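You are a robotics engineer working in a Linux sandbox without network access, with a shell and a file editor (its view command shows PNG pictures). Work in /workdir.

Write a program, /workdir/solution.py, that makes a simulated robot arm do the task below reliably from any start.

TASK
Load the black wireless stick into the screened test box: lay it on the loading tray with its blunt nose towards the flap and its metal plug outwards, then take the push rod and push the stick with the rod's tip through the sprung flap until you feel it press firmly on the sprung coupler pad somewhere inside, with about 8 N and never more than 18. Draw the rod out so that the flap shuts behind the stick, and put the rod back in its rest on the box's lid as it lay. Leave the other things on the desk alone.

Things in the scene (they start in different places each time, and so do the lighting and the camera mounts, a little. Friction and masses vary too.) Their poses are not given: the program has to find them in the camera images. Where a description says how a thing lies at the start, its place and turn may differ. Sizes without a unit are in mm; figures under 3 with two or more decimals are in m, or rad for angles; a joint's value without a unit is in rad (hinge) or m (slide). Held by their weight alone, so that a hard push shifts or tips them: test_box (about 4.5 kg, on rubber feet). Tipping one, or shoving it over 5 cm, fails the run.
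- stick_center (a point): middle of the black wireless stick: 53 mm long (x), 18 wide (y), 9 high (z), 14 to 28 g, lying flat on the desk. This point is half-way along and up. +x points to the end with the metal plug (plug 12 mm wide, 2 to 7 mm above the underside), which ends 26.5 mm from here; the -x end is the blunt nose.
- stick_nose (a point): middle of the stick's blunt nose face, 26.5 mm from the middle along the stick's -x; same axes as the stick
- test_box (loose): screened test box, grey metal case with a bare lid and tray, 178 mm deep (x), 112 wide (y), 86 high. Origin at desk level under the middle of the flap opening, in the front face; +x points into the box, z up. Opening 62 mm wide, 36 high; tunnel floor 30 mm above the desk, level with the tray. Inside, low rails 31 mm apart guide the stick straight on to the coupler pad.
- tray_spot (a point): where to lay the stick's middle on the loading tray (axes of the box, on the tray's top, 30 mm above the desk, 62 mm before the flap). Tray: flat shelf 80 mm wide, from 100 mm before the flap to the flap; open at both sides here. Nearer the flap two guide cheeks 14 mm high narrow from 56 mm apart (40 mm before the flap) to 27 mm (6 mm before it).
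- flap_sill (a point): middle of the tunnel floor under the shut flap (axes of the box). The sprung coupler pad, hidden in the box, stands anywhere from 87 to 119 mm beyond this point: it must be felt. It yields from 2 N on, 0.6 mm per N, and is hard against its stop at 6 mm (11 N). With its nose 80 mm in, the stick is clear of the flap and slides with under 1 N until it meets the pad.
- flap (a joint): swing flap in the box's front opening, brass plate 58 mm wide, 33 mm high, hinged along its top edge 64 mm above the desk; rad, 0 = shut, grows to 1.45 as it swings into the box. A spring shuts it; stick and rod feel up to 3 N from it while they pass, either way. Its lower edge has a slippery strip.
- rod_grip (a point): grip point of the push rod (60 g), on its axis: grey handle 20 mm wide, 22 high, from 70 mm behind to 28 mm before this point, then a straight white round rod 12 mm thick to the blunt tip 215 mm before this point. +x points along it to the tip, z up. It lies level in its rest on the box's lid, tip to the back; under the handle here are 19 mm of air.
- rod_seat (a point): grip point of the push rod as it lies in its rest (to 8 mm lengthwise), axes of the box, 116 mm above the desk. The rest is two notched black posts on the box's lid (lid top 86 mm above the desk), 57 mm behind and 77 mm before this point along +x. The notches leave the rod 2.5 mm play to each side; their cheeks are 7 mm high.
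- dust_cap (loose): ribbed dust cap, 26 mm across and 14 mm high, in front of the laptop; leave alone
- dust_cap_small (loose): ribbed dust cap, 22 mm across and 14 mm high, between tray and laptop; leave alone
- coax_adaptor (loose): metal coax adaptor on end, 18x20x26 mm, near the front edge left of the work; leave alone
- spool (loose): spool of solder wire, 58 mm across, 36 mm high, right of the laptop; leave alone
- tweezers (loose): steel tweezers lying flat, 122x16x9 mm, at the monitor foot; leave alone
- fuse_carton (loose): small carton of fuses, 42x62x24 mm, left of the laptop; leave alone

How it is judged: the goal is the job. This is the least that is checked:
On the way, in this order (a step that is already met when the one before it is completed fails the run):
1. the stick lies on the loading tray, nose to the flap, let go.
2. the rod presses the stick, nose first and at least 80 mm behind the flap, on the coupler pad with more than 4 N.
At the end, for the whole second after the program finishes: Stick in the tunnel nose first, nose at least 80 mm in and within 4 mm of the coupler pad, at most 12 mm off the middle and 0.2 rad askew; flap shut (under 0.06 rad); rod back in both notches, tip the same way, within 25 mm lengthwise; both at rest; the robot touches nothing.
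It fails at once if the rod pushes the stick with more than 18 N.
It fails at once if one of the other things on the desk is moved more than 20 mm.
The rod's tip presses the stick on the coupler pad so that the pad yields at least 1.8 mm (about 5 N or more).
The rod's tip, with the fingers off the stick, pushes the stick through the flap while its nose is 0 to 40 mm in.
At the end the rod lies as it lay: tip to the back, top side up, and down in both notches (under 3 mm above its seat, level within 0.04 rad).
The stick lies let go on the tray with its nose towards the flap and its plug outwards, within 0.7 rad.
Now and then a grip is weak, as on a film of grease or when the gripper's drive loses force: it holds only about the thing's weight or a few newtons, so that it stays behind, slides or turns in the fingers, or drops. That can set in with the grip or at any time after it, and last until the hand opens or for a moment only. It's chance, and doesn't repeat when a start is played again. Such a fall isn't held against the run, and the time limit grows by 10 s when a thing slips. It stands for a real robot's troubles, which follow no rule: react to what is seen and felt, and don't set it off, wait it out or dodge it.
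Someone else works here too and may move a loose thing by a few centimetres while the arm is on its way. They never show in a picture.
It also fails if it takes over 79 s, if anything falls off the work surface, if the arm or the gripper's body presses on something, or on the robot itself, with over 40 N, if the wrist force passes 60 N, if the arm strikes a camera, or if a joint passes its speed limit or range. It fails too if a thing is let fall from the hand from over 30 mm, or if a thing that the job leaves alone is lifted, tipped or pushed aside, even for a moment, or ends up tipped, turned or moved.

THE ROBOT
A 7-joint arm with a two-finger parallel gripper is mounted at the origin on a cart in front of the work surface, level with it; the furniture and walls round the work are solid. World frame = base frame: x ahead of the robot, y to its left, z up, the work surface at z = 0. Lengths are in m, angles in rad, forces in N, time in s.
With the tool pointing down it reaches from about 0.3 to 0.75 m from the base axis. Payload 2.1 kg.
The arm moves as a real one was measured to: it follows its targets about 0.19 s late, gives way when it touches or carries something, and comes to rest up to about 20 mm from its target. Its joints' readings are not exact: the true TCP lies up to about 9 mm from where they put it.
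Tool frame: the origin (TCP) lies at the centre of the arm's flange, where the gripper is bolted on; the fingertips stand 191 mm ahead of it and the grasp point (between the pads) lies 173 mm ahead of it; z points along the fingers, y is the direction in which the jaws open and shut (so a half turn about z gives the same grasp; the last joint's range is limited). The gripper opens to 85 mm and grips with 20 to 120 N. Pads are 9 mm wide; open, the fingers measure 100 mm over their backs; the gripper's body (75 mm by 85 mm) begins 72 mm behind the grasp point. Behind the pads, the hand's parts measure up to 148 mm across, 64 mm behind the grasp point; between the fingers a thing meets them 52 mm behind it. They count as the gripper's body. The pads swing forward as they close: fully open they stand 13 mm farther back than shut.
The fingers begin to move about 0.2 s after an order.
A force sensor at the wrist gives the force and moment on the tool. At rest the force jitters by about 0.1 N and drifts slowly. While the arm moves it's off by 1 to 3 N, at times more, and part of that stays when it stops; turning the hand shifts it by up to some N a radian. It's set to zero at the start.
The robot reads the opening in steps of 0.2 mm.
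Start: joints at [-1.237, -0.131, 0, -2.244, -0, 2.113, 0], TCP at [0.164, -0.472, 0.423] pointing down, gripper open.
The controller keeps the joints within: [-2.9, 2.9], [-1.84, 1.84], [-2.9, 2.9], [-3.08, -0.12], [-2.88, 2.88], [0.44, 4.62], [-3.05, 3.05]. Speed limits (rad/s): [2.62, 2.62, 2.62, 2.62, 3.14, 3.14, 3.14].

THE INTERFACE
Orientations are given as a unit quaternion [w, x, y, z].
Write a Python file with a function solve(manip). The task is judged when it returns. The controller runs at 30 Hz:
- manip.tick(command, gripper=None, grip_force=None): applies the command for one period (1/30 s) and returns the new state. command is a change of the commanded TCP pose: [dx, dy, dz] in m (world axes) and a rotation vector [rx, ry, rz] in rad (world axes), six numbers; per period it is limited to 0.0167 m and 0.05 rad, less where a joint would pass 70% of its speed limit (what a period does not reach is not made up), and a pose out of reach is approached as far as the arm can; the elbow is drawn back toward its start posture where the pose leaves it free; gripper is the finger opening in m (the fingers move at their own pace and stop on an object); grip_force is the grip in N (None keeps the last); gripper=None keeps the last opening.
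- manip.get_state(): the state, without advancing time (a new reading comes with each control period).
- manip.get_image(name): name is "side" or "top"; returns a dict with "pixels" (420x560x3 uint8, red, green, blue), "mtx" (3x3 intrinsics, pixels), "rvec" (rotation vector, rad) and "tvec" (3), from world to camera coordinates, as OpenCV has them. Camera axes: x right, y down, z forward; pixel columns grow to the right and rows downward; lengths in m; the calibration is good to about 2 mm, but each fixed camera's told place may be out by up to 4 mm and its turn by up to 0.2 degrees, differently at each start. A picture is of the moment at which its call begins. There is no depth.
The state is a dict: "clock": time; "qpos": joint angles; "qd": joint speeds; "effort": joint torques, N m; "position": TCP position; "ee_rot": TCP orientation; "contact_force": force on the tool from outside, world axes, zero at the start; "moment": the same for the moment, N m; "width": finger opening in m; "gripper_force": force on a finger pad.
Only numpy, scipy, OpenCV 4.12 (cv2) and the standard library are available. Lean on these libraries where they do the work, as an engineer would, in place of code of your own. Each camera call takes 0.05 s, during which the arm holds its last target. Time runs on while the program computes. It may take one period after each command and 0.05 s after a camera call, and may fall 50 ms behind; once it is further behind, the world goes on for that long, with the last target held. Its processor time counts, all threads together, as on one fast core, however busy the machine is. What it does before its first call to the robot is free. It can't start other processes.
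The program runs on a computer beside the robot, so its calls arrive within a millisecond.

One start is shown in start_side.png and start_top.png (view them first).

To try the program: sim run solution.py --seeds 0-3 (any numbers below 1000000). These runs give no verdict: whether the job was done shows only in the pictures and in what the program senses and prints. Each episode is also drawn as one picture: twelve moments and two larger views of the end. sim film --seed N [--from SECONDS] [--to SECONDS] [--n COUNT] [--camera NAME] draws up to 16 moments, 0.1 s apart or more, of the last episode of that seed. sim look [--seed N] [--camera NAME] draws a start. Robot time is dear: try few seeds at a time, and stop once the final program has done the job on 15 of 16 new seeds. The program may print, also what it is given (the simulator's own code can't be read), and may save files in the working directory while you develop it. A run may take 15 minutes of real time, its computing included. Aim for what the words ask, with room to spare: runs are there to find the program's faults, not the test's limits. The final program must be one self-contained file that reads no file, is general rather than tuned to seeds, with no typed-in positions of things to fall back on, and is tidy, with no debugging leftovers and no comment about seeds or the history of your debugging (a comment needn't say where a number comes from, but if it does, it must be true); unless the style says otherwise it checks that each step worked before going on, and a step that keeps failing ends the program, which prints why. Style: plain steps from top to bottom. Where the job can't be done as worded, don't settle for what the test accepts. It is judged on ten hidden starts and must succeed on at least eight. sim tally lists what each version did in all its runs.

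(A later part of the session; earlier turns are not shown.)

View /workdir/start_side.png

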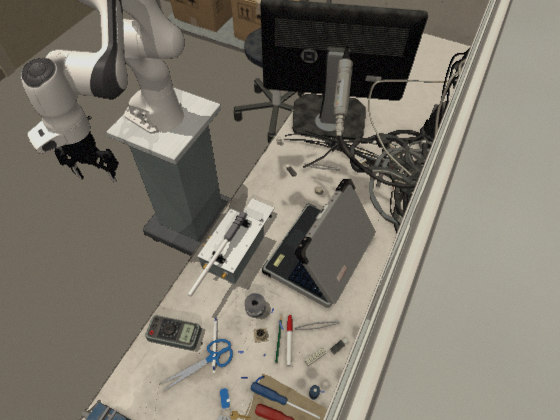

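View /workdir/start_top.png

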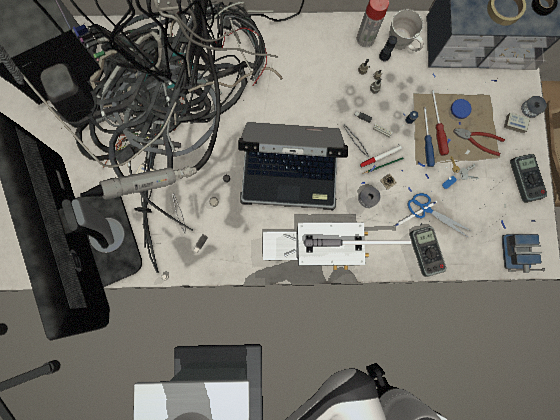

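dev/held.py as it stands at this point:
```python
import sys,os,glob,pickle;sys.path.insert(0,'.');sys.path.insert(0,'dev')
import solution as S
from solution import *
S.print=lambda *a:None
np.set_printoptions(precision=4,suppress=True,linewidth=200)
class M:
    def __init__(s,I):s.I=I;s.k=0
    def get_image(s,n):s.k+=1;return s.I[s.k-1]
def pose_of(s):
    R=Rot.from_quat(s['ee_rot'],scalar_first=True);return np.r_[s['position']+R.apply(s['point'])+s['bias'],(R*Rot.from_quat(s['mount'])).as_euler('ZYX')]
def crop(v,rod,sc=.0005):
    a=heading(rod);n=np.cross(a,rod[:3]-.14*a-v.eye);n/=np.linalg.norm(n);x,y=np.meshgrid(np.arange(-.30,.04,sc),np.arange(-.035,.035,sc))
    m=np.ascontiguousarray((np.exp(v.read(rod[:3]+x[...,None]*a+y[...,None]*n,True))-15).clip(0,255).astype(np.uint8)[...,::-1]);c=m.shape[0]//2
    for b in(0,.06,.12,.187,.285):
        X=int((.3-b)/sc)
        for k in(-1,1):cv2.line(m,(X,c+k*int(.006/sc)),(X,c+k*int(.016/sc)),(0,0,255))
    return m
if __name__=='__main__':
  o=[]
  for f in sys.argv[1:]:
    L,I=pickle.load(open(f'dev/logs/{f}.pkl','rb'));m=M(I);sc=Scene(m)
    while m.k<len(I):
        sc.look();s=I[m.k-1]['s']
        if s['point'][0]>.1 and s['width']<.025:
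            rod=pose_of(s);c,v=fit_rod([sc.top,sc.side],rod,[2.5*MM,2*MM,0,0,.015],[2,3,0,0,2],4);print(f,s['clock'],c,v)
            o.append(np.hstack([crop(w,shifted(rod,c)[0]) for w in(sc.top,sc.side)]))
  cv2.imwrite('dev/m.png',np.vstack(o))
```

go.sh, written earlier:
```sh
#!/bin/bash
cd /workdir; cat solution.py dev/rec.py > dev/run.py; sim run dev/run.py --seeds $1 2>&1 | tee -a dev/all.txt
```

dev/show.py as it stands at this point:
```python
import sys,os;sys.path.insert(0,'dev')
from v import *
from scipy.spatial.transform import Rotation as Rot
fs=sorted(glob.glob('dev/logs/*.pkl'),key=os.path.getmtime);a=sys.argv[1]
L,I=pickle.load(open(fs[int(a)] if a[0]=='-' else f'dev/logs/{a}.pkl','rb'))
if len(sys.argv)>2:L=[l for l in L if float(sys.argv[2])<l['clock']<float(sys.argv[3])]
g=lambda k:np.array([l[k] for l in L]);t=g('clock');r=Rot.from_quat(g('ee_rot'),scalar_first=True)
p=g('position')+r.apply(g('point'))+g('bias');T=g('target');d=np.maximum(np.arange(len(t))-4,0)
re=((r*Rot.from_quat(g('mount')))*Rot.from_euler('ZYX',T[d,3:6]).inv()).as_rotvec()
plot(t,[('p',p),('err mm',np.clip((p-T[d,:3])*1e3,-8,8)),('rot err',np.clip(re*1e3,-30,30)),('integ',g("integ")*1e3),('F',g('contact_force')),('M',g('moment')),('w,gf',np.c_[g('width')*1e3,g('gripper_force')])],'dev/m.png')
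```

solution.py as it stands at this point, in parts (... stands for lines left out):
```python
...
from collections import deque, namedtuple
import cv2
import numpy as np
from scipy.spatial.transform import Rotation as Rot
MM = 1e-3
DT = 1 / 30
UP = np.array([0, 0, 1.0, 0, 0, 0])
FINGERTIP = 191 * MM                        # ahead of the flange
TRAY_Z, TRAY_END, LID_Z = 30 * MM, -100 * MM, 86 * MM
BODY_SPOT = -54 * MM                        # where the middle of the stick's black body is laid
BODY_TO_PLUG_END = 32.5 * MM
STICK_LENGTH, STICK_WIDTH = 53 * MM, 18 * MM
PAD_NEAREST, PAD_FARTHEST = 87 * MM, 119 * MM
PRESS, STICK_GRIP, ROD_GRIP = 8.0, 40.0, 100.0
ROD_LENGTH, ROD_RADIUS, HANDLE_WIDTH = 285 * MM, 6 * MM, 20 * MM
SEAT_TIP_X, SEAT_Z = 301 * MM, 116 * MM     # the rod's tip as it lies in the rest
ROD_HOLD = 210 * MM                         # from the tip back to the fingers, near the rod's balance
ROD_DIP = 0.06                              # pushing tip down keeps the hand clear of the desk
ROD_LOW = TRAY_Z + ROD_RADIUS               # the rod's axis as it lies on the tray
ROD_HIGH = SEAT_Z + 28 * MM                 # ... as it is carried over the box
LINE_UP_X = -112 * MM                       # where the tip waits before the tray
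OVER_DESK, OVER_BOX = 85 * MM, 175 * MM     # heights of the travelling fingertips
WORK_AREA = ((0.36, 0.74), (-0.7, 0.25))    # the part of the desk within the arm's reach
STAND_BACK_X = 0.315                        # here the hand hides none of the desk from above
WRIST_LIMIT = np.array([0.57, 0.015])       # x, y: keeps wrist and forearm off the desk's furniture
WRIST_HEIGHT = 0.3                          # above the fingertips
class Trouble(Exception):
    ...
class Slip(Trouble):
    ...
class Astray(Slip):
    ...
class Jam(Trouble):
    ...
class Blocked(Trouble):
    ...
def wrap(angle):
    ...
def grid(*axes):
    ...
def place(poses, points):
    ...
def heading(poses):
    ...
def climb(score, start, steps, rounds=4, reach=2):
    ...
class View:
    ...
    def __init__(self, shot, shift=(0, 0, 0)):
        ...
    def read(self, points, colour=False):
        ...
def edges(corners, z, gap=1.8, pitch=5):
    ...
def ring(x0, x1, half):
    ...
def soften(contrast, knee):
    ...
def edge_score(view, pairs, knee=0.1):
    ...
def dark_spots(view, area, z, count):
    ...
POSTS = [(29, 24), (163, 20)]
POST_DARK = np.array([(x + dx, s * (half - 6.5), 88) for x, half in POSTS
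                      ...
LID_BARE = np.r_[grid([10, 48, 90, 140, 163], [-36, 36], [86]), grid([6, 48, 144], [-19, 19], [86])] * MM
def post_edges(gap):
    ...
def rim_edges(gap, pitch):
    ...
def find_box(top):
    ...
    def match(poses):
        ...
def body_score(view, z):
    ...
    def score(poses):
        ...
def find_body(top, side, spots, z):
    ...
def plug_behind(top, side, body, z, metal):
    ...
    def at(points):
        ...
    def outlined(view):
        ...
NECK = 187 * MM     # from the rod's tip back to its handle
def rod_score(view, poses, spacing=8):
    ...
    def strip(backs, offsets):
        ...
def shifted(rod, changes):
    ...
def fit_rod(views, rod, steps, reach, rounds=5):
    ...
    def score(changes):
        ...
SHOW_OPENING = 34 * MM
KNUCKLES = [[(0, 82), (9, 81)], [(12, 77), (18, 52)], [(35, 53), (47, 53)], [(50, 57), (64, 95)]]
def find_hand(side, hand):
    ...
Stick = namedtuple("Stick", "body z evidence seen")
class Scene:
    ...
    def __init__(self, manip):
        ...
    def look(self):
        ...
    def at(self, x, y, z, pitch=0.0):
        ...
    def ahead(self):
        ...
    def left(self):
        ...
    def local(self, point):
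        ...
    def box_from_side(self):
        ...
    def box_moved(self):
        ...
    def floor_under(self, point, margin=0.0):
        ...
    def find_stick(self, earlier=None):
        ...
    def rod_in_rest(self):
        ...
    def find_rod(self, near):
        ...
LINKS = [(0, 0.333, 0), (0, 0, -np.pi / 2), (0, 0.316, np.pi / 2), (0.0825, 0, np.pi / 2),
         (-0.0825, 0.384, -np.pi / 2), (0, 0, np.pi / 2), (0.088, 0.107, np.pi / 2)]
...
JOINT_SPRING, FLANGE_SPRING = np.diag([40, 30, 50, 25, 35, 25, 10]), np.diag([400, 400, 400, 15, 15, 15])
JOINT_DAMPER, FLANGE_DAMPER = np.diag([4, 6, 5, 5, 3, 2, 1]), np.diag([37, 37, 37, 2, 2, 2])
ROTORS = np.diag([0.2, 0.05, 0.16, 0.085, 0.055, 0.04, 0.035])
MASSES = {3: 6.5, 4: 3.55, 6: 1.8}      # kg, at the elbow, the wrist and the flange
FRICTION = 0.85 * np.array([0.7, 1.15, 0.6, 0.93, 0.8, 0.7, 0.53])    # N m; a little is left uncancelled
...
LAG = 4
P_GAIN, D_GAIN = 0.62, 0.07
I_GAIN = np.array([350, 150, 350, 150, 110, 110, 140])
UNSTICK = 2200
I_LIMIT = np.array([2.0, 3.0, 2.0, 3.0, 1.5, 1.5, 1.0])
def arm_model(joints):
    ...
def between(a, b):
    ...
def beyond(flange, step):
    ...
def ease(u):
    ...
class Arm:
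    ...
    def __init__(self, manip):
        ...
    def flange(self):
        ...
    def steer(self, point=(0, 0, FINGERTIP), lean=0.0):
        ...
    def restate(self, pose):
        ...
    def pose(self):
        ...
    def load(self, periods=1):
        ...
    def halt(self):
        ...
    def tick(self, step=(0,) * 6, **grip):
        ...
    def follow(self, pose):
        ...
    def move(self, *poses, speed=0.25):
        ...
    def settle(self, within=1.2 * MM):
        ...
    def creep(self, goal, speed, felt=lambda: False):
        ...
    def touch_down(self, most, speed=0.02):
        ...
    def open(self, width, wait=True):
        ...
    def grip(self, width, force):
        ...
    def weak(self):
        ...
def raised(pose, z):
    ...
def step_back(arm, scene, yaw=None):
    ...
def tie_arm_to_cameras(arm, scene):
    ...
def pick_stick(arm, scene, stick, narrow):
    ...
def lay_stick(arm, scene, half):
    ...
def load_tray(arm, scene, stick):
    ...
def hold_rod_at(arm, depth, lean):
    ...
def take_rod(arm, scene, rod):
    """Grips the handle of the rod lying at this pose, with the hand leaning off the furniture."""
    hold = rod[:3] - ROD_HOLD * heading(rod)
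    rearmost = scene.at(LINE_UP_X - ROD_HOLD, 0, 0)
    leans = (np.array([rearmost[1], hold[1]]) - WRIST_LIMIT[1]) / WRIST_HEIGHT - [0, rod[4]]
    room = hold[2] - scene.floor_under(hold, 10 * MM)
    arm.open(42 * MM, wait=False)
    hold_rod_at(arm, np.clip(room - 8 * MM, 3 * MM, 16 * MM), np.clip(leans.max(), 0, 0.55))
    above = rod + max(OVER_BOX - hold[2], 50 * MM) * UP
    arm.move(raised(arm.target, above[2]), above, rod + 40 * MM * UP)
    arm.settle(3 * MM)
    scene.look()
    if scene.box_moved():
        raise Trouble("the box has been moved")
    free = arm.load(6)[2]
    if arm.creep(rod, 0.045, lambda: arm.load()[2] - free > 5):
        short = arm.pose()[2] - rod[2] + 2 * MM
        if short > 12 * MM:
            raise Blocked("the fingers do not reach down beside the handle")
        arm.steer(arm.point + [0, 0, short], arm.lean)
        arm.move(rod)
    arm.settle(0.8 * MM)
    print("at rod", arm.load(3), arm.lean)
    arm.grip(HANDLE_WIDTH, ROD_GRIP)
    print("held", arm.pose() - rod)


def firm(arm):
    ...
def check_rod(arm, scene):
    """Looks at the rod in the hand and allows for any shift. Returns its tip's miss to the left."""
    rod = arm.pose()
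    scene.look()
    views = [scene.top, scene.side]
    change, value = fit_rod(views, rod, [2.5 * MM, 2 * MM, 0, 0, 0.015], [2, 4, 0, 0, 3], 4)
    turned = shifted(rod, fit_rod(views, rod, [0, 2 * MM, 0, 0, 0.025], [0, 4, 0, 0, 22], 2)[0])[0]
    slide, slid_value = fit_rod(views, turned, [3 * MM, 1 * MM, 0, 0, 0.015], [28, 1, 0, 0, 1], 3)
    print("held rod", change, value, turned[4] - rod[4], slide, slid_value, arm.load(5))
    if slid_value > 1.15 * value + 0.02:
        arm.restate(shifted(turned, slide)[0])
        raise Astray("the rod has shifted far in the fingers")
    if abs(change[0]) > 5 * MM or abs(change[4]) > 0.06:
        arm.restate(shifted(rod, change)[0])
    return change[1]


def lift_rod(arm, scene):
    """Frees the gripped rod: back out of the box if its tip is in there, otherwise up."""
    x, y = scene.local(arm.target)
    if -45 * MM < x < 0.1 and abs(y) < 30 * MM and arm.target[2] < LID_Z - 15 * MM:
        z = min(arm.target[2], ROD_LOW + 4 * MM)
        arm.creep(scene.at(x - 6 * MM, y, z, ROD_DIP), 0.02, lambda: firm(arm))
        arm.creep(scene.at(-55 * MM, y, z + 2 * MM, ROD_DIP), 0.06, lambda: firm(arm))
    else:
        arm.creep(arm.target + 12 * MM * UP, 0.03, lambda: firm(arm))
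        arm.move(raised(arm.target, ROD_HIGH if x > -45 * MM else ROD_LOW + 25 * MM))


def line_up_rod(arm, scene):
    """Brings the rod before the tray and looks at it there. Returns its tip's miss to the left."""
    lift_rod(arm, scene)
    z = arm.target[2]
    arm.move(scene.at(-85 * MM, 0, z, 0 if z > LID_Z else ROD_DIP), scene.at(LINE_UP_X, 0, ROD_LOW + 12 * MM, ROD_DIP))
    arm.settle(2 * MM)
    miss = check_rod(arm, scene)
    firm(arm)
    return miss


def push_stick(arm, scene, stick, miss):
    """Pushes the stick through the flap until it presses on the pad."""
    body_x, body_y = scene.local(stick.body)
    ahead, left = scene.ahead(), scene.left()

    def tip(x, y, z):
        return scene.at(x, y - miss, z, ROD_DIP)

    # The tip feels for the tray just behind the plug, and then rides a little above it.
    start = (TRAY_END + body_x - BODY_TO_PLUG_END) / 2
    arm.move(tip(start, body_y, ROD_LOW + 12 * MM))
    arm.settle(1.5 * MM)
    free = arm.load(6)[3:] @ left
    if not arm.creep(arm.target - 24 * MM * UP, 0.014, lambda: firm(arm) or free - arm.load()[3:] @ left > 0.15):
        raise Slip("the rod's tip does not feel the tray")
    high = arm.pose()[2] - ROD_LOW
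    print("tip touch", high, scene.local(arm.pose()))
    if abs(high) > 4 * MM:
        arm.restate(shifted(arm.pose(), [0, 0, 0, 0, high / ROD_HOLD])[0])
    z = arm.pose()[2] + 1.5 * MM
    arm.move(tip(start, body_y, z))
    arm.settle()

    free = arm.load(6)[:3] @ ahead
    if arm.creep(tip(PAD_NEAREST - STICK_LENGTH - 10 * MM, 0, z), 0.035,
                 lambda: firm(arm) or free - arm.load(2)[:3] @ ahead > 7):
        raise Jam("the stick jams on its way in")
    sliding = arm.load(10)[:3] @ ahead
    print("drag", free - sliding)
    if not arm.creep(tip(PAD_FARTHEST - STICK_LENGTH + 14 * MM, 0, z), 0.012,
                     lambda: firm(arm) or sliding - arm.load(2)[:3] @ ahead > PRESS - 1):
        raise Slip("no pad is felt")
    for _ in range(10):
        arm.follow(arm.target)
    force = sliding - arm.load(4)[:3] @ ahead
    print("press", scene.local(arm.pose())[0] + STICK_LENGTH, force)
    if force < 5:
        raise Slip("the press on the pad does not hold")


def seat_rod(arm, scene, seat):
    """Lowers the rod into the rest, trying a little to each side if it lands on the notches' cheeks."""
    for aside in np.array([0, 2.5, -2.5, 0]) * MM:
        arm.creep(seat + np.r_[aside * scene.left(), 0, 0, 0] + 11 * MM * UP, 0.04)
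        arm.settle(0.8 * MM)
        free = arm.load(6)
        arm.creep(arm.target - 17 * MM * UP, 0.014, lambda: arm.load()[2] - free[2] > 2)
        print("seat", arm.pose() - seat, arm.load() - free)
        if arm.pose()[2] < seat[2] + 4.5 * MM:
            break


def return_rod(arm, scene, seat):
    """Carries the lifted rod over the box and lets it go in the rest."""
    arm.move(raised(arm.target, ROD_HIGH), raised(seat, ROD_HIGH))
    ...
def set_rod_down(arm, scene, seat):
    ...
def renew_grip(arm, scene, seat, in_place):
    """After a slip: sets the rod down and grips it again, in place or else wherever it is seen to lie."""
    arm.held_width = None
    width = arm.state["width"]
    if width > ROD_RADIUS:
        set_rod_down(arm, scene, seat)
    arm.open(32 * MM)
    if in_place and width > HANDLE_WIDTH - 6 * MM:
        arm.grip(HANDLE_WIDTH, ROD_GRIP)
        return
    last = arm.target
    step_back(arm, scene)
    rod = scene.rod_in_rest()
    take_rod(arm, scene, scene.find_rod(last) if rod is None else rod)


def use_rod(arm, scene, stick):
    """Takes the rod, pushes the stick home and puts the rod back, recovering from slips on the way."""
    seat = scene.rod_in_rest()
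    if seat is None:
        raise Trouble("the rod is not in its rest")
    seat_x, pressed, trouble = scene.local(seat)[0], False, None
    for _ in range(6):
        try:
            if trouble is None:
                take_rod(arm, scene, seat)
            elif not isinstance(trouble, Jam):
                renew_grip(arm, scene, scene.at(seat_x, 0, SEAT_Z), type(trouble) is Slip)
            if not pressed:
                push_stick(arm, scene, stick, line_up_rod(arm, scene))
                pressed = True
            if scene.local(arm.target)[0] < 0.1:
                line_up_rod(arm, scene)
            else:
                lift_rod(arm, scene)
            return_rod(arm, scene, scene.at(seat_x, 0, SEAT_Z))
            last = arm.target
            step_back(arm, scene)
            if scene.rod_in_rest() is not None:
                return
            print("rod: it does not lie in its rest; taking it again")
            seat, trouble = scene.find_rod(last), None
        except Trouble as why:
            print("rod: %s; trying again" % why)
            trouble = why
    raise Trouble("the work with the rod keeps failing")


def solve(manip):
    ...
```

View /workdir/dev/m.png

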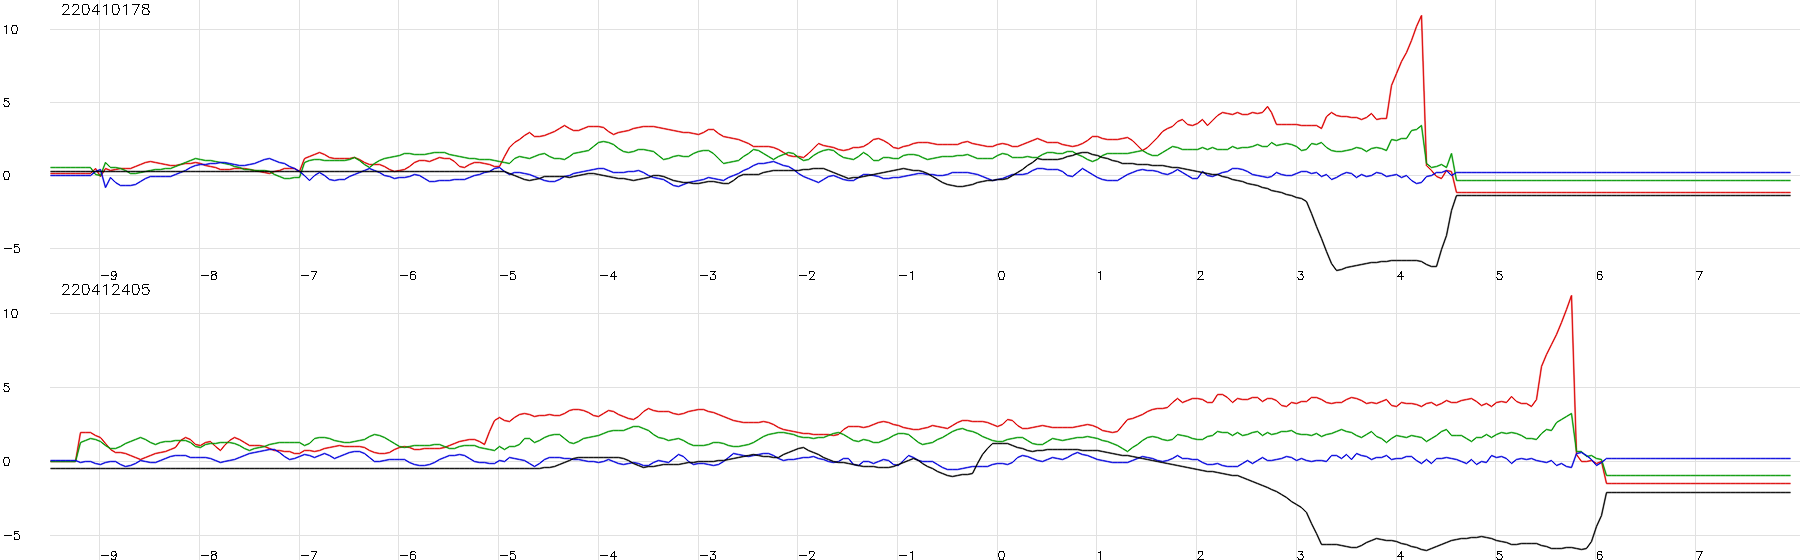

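```bash
cd /workdir; python3 - <<'E'
s=open('solution.py').read()
def rep(a,b):
    global s
    assert a in s,a
    s=s.replace(a,b)
def cut(a,b,new):
    global s
    i=s.index(a);j=s.index(b,i) if b else len(s)
    s=s[:i]+new+s[j:]
cut("def push_stick(","def seat_rod",'''def push_stick(arm, scene, stick, miss):
    """Pushes the stick through the flap until it presses on the pad."""
    body_x, body_y = scene.local(stick.body)

    def tip(x, y, z):
        return scene.at(x - miss[0], y - miss[1], z, ROD_DIP)

    def resistance(periods=2):
        return -arm.load(periods)[:3] @ scene.ahead()

    # The tip feels for the tray just behind the plug, and then rides a little above it.
    start = (TRAY_END + body_x - BODY_TO_PLUG_END) / 2
    arm.move(tip(start, body_y, ROD_LOW + 11 * MM))
    arm.settle(1.5 * MM)
    for _ in range(4):
        arm.follow(arm.target)
    free = arm.load(7)[2]
    if not arm.creep(arm.target - 28 * MM * UP, 0.015, lambda: firm(arm) or arm.load(3)[2] - free > 1.6):
        raise Slip("the rod's tip does not feel the tray")
    high = arm.pose()[2] + (arm.load(3)[2] - free) * TIP_GIVE - ROD_LOW
    print("tip touch", high, scene.local(arm.pose()))
    if abs(high) > 7 * MM:
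        arm.restate(shifted(arm.pose(), [0, 0, 0, 0, high / ROD_HOLD])[0])
        high = 0
    z = ROD_LOW + high + 1.5 * MM
    arm.move(tip(start, body_y, z))
    arm.settle()

    # Through the flap, to just short of the nearest place the pad can have.
    free = resistance(6)
    if arm.creep(tip(PAD_NEAREST - STICK_LENGTH - 7 * MM, 0, z), 0.04, lambda: firm(arm) or resistance() - free > 8):
        raise Jam("the stick jams on its way in")

    # On until the force over that of sliding stands at PRESS.
    sliding, steady = resistance(8), 0
    for _ in range(240):
        force = resistance() - sliding
        arm.follow(arm.target + np.r_[np.clip((PRESS - force) * 0.004, -0.02, 0.02) * DT * scene.ahead(), 0, 0, 0])
        firm(arm)
        steady = steady + 1 if abs(force - PRESS) < 1 else 0
        nose = scene.local(arm.pose())[0] + miss[0] + STICK_LENGTH
        if steady == 8:
            print("press", nose, force, sliding - free)
            return
        if nose > PAD_FARTHEST + 14 * MM:
            break
    raise Slip("the pad is not felt")


''')
rep("ROD_LOW = TRAY_Z","TIP_GIVE = 1.9 * MM                         # per newton under the held rod's tip\nROD_LOW = TRAY_Z")
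rep('''    if abs(change[0]) > 5 * MM or abs(change[4]) > 0.06:
        arm.restate(shifted(rod, change)[0])
    return change[1]
''','''    if abs(change[0]) > 9 * MM or abs(change[4]) > 0.08:
        arm.restate(shifted(rod, change)[0])
        change[0] = 0
    return change[:2]
''')
rep("[2.5 * MM, 2 * MM, 0, 0, 0.015], [2, 4, 0, 0, 3], 4)","[2.5 * MM, 2 * MM, 0, 0, 0.02], [5, 4, 0, 0, 5], 4)")
rep("Returns its tip's miss to the left.","Returns its tip's miss (ahead, left).")
rep('''        z = min(arm.target[2], ROD_LOW + 4 * MM)
        arm.creep(scene.at(x - 6 * MM, y, z, ROD_DIP), 0.02, lambda: firm(arm))
        arm.creep(scene.at(-55 * MM, y, z + 2 * MM, ROD_DIP), 0.06, lambda: firm(arm))
''','''        # Slowly at first, so that the pad does not flick the stick back.
        z = min(arm.target[2], ROD_LOW + 4 * MM)
        arm.creep(scene.at(x - 20 * MM, y, z + 2 * MM, ROD_DIP), 0.022, lambda: firm(arm))
        arm.creep(scene.at(min(x - 25 * MM, -30 * MM), y, z + 6 * MM, ROD_DIP), 0.06, lambda: firm(arm))
''')
rep('''    if in_place and width > HANDLE_WIDTH - 6 * MM:
        arm.grip(HANDLE_WIDTH, ROD_GRIP)
        return
    last = arm.target
''','''    last = arm.target
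    if in_place and width > HANDLE_WIDTH - 5 * MM:
        hold_rod_at(arm, ROD_DEPTH, arm.lean)
        arm.move(last)
        arm.settle()
        arm.grip(HANDLE_WIDTH, ROD_GRIP)
        return
''')
rep("3 * MM, 16 * MM), np.clip","3 * MM, ROD_DEPTH), np.clip")
rep("ROD_DIP = 0.06 ","ROD_DEPTH = 16 * MM                         # how far the fingertips reach past its axis\nROD_DIP = 0.06 ")
open('solution.py','w').write(s)
E
sed -i 's/arange(len(t))-4/arange(len(t))-3/' dev/show.py
dev/go.sh 4-5; python3 dev/show.py -1 15 80
```

View /workdir/dev/m.png

```text
seed 4: ran (48.69 s, 0.16 s of it while the program computed)
  peaks (forces smoothed over 0.04 s; joint_speed as a share of its limit): {'wrist_N': 10.73, 'joint_speed': 0.45}
  printed:
    0.0 box [ 0.5211 -0.2957 -1.6181] [-0.0045  0.0051  0.    ]
    0.0 stick [ 0.5121 -0.0466  0.9325] 0.0 0.52548933 0.63953364 [-0.2483 -0.0208] 2.5505926535897956
    2.6 box check [-0.0004  0.0007  0.0075] 0.13572729 [0.1327]
    4.7 hand 0.5168081 [-0.0082  0.0045  0.    ]
    4.7 bias [-0.0082  0.0045 -0.0041]
    7.8 hover 0.4090752 0.3711874 [ 0.5121 -0.0466  0.      0.9325  0.     -0.    ]
    9.8 desk True [-0.0001  0.0001 -0.0004  0.0001  0.0001  0.0003]
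    11.0 grip 0.0151 40.988935189270705 [-0.0082  0.1502 -0.3608  0.0059 -0.0032 -0.0051]
    15.1 box check [-0.0007  0.0004  0.0112] 0.1481268 [0.1427]
    16.9 laid [ 0.0009 -0.0003  0.0014  0.0003 -0.0009  0.0041] [-0.0537  0.0009]
    19.6 box [ 0.5211 -0.2957 -1.6181]
    19.6 stick [ 0.5248 -0.2426  1.4925] 0.03 0.61655545 -0.17615554 [-0.0532  0.0011] 3.110592653589795
    19.6 residual 0.0002373339621343294
    19.6 in rest [ 0.0054 -0.0001  0.      0.      0.    ] 0.30938387 [-0.0001 -0.0001]
    21.5 box check [-0.0007 -0.0004  0.0112] 0.12763865 [0.1221]
    22.9 at rod [-0.3661  1.222   0.2186 -0.0274 -0.0199 -0.0061] 0.03653714038254749
    23.5 grip 0.01661 98.93497606804885 [-0.2963 -0.151   1.3113  0.0096 -0.0145 -0.0266]
    23.5 held [ 0.0003  0.     -0.0003  0.0014 -0.0003  0.    ]
    27.0 held rod [-0.0047 -0.0035  0.      0.     -0.0625] 0.2347462 -0.08750000000000001 [-0.0053 -0.0005  0.      0.      0.0262] 0.23552576 [-0.4482  1.337  -0.9591 -0.1004 -0.0287 -0.0036]
    29.3 tip touch -0.004126111041756267 [-0.0883  0.0046]
    35.5 press 0.11221999663999821 7.860187867975337 2.7385327722759296
    39.6 held rod [-0.0041 -0.0033  0.      0.     -0.0675] 0.23057222 -0.08750000000000001 [-0.0038 -0.0003  0.      0.      0.0262] 0.23057659 [-0.3758  1.3654 -0.5445 -0.0387 -0.0158 -0.0022]
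    42.3 held rod [-0.0094  0.0003  0.      0.     -0.02  ] 0.11082312 -0.08750000000000001 [ 0.015   0.      0.      0.     -0.0037] 0.099650845 [-0.3718  0.5973 -0.4626 -0.0845 -0.0193 -0.0036]
    42.3 box check [-0.0007 -0.0007  0.0112] 0.1272586 [0.1195]
    44.6 seat [-0.0003 -0.      0.0007 -0.0003 -0.     -0.0004] [-0.5532  0.6033  2.1141  0.0795  0.1797 -0.0054]
    47.2 box [ 0.5211 -0.2957 -1.6181]
    47.2 in rest [ 0.009   0.0012  0.     -0.0084  0.    ] 0.34570748 [0.0018 0.0007]
    47.2 done
    /workdir/dev/logs/220693151.pkl
seed 5: ran (47.38 s, 0.15 s of it while the program computed)
  peaks (forces smoothed over 0.04 s; joint_speed as a share of its limit): {'wrist_N': 10.71, 'joint_speed': 0.47}
  printed:
    0.0 box [ 0.4995 -0.2628 -1.5748] [0.0009 0.0021 0.    ]
    0.0 stick [ 0.5713 -0.1028  1.2775] 0.0 0.5921701 -0.57835966 [-0.1604  0.0711] 2.8523426535897958
    2.7 box check [-0.0004  0.0004  0.0112] 0.17755333 [0.1725]
    4.7 hand 0.7675744 [-0.005   0.0058  0.    ]
    4.7 bias [-0.005   0.0058 -0.0039]
    6.9 hover 0.59330654 0.33524773 [ 0.5713 -0.1028  0.     -1.8641  0.0012  0.004 ]
    8.9 desk True [-0.0002  0.0001  0.0002  0.0005 -0.     -0.0005]
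    10.1 grip 0.015251 41.462922035716474 [ 0.2523  0.2154 -0.435   0.0031  0.0028  0.0056]
    12.1 box check [-0.0004  0.      0.0112] 0.18586054 [0.1788]
    13.9 laid [ 0.0008 -0.0002  0.0016  0.0015 -0.0015  0.0023] [-0.0538  0.0008]
    16.5 box [ 0.4995 -0.2628 -1.5748]
    16.5 stick [ 0.5014 -0.2077  1.5525] 0.03 0.59966576 -0.20302925 [-0.0551  0.0016] 3.127342653589796
    16.5 residual 0.000818962420471039
    16.5 in rest [-0.0004  0.0005  0.      0.0009  0.    ] 0.33497155 [0.0004 0.0005]
    18.4 box check [0.     0.     0.0075] 0.15892956 [0.154]
    19.9 at rod [ 1.3478 -0.7067  0.5868 -0.2451 -0.1101 -0.0628] 0.14719308131452286
    20.4 grip 0.01661 98.84334673432022 [-0.4875 -0.2713  1.0318  0.0435  0.0748  0.0156]
    20.4 held [-0.0003 -0.0006 -0.0001  0.0015 -0.0006 -0.0005]
    23.9 held rod [ 0.0006 -0.0035  0.      0.     -0.0525] 0.19551499 -0.05 [ 0.036  -0.0003  0.      0.      0.0075] 0.21312508 [ 1.0346 -0.9918 -0.7738 -0.3693 -0.1202 -0.0811]
    26.1 tip touch -0.0027977851785134164 [-0.0946  0.0052]
    31.5 press 0.09474212317523623 7.973369293566202 2.6047930549769793
    35.2 held rod [ 0.0006 -0.0027  0.      0.     -0.0525] 0.21631444 -0.05 [ 0.0008  0.0003  0.      0.     -0.0037] 0.21562459 [ 1.0262 -0.2425 -0.4498 -0.2846 -0.1009 -0.0841]
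    37.9 held rod [-0.0044  0.0003  0.      0.     -0.005 ] 0.15647146 -0.0125 [ 0.039  -0.0008  0.      0.      0.015 ] 0.1641799 [ 0.8656 -1.115  -0.1373 -0.3243 -0.0908 -0.0533]
    37.9 box check [-0.0004 -0.0004  0.0112] 0.14963648 [0.1415]
    39.6 seat [-0.0003 -0.0002  0.0056 -0.     -0.     -0.0006] [-0.0968 -0.0672  2.0923  0.156   0.0645  0.0315]
    41.8 seat [ 0.0013  0.0006  0.0054 -0.      0.0012 -0.002 ] [-0.1585 -0.2421  2.226   0.1662  0.0987  0.0537]
    43.4 seat [-0.0028  0.0003 -0.0004 -0.0005  0.0005 -0.0001] [-1.198  -0.0103  5.7213  0.2537  0.3698  0.0723]
    46.0 box [ 0.4995 -0.2628 -1.5748]
    46.0 in rest [-0.0006 -0.0006  0.     -0.0103  0.    ] 0.32149798 [ 0.0002 -0.0012]
    46.0 done
    /workdir/dev/logs/220690577.pkl
seed 4 drawn, picture: /workdir/pics/film_16_4.png
seed 5 drawn, picture: /workdir/pics/film_16_5.png
2 run
```

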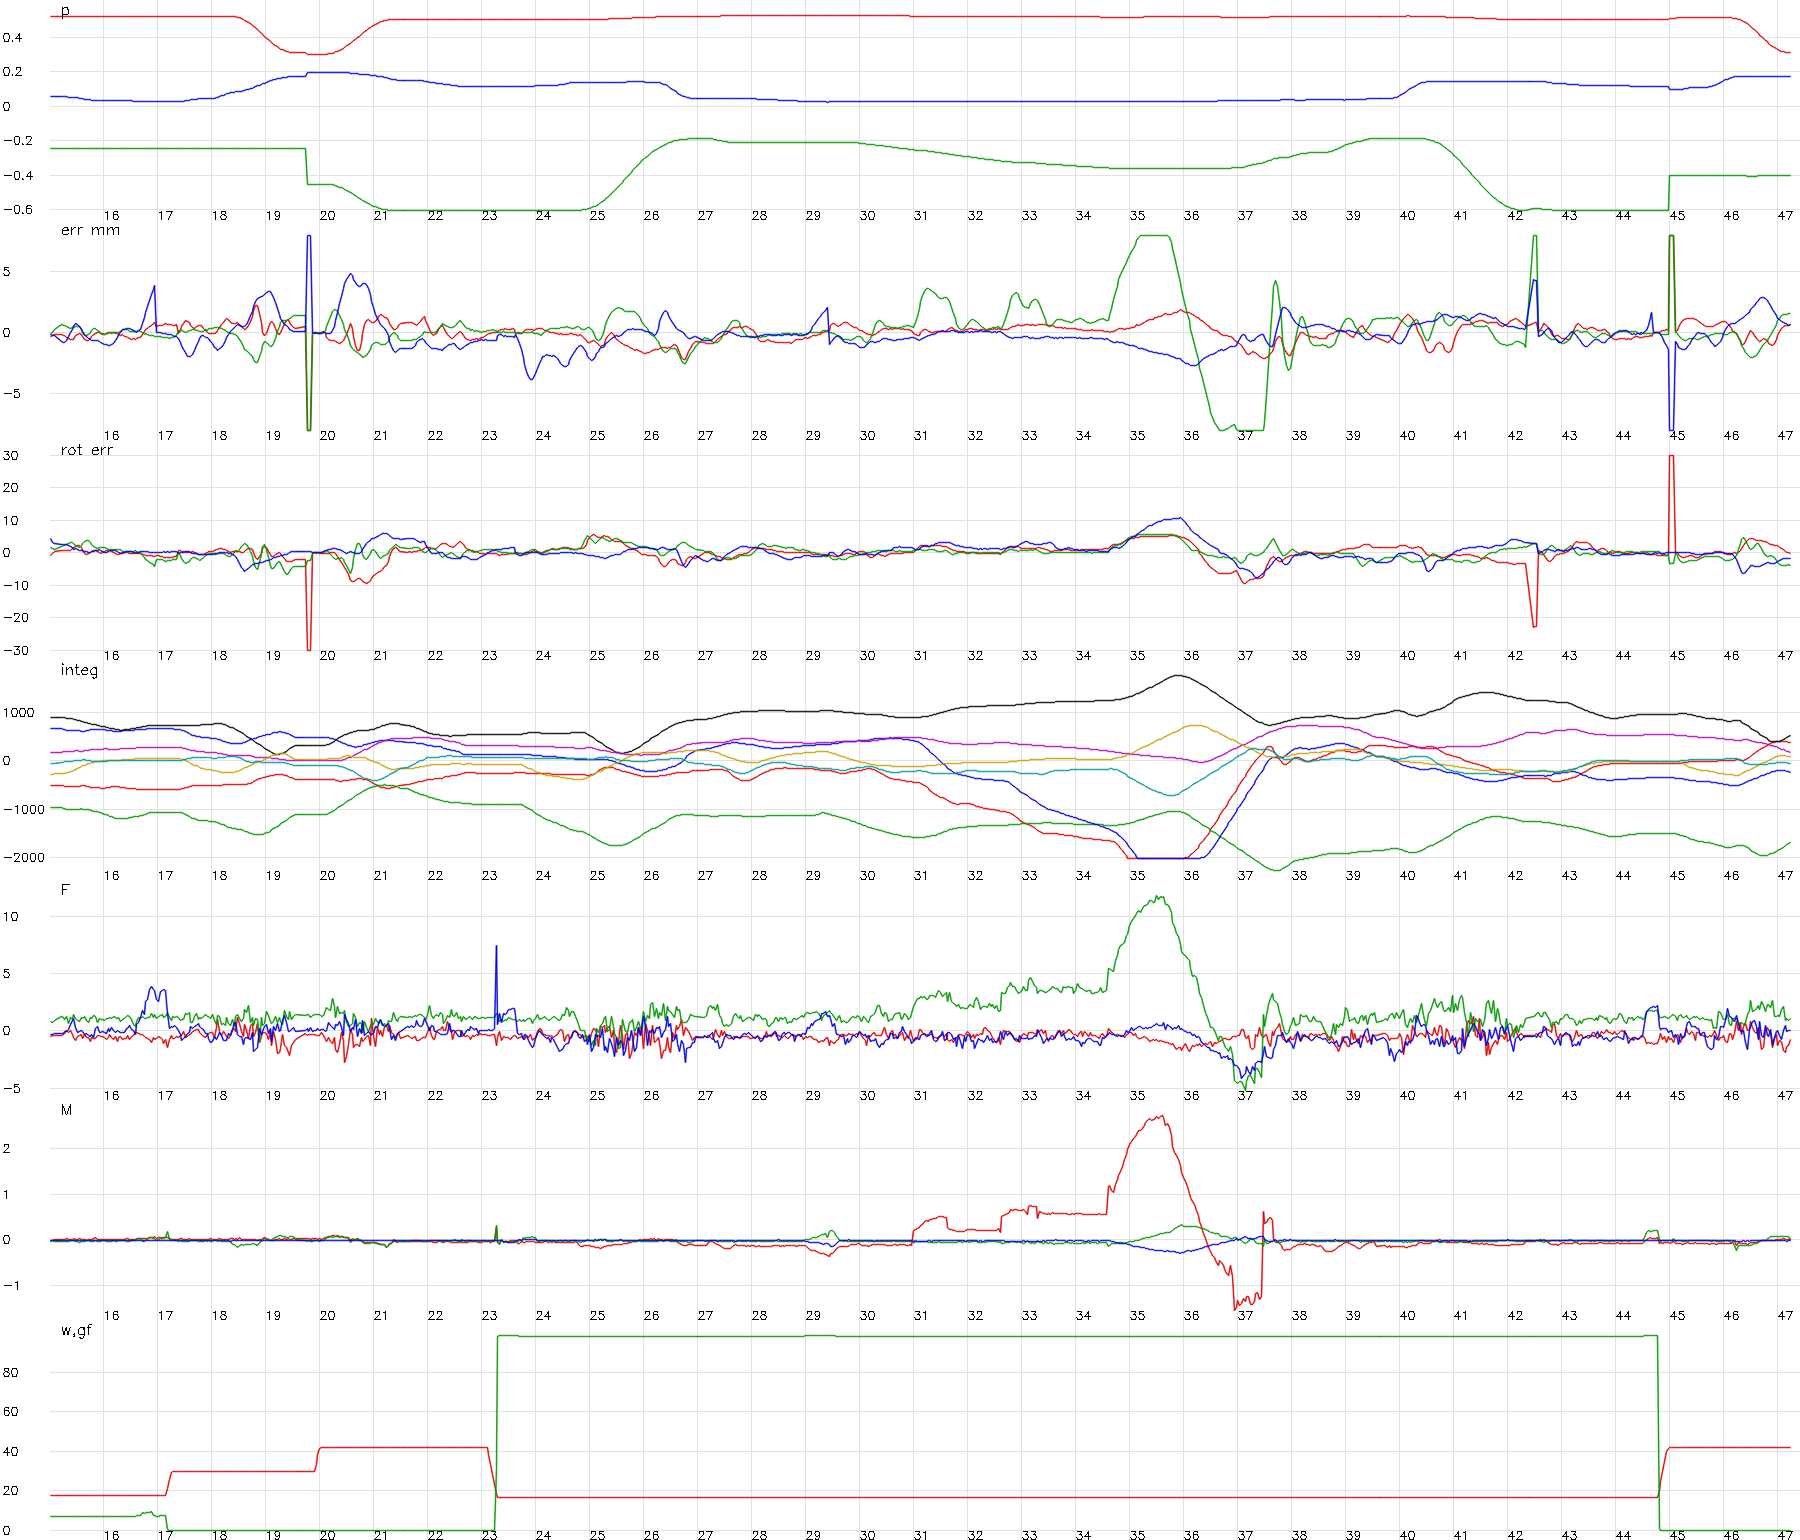

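View /workdir/pics/film_16_5.png

```bash
cd /workdir; cat > dev/h2.py <<'E'
import sys;sys.path.insert(0,'dev')
from held import *
o=[]
for f in sys.argv[1:]:
    L,I=pickle.load(open(f'dev/logs/{f}.pkl','rb'));m=M(I);sc=Scene(m);seen=0
    while m.k<len(I):
        sc.look();s=I[m.k-1]['s']
        if s['point'][0]>.1 and s['width']<.025:
            rod=pose_of(s);V=[sc.top,sc.side];out=[]
            for vs,st,re in((V[:1],[2.5,2,0,.01,0],[4,3,0,3,0]),(V[1:],[2.5,2,0,.01,0],[4,3,0,3,0]),(V,[2.5,2,0,.01,.02],[4,2,0,2,3])):
                c,v=fit_rod(vs,rod,np.array(st)*[MM,MM,MM,1,1],re,5);out.append('along %5.1f hold %5.1f tip %5.1f pitch %4.0f v %.2f'%(c[0]*1e3,c[1]*1e3,c[1]*1e3+c[3]*210,c[4]*1e3,v))
            print(f,'%.0f'%s['clock'],'%4.0f'%(sc.local(rod)[0]*1e3),' | '.join(out))
            o.append(np.hstack([crop(w,shifted(rod,c)[0]) for w in V]))
cv2.imwrite('dev/m.png',np.vstack(o[:14]))
E
python3 dev/h2.py 219640624 220693151 220690577
```

View /workdir/dev/m.png

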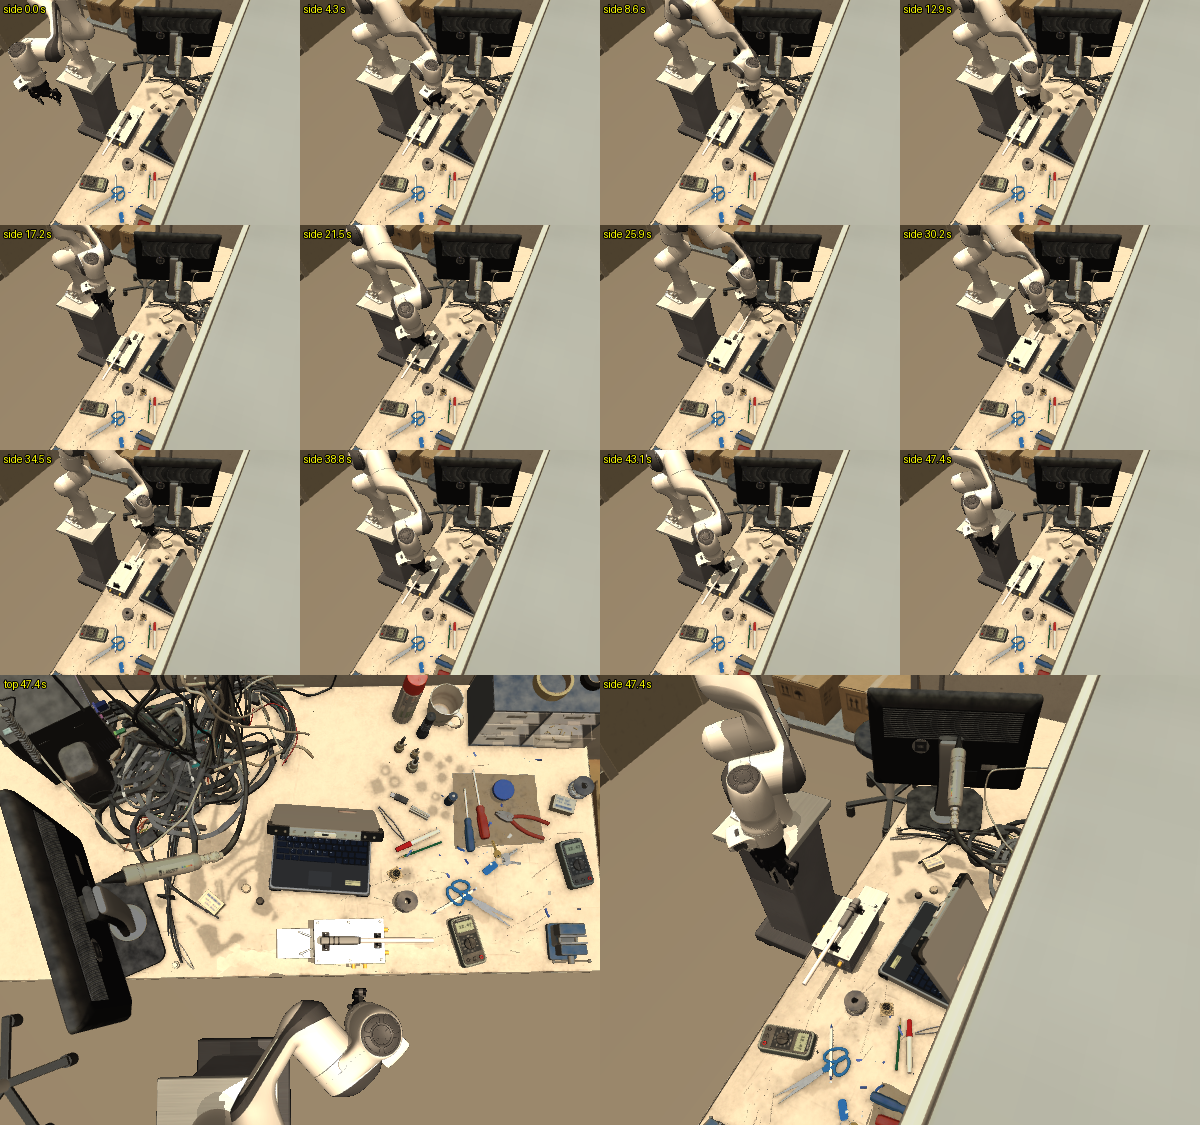

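```text
219640624 34 -112 along   1.1 hold  -0.5 tip  -4.3 pitch    0 v 0.19 | along  -4.7 hold  -3.6 tip  -5.3 pitch    0 v 0.27 | along   0.3 hold   0.6 tip  -4.5 pitch  -36 v 0.22
220693151 27 -111 along   6.7 hold   0.5 tip  -4.9 pitch    0 v 0.27 | along -10.3 hold  -2.9 tip  -8.1 pitch    0 v 0.28 | along  -4.5 hold  -1.6 tip  -4.6 pitch  -59 v 0.24
220693151 40 -113 along   8.1 hold  -0.1 tip  -4.9 pitch    0 v 0.27 | along -10.0 hold  -2.9 tip  -8.6 pitch    0 v 0.28 | along  -5.0 hold  -1.8 tip  -4.5 pitch  -59 v 0.24
220693151 42  308 along   5.0 hold   5.2 tip  -0.9 pitch    0 v 0.10 | along -10.6 hold   1.5 tip  -1.1 pitch    0 v 0.22 | along  -9.1 hold   2.1 tip  -0.2 pitch  -21 v 0.13
220690577 24 -111 along   6.2 hold   0.2 tip  -4.1 pitch    0 v 0.24 | along  -6.7 hold  -6.2 tip  -5.7 pitch    0 v 0.28 | along  -4.7 hold  -0.1 tip  -4.5 pitch  -48 v 0.21
220690577 35 -112 along   7.5 hold  -0.6 tip  -4.2 pitch    0 v 0.20 | along  -6.2 hold  -2.0 tip  -7.8 pitch    0 v 0.30 | along  -0.2 hold  -0.8 tip  -4.4 pitch  -49 v 0.24
220690577 38  301 along   0.5 hold   2.5 tip   0.0 pitch    0 v 0.04 | along  -4.5 hold   0.4 tip   0.6 pitch    0 v 0.30 | along  -4.1 hold   1.0 tip  -0.1 pitch   -2 v 0.16
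```

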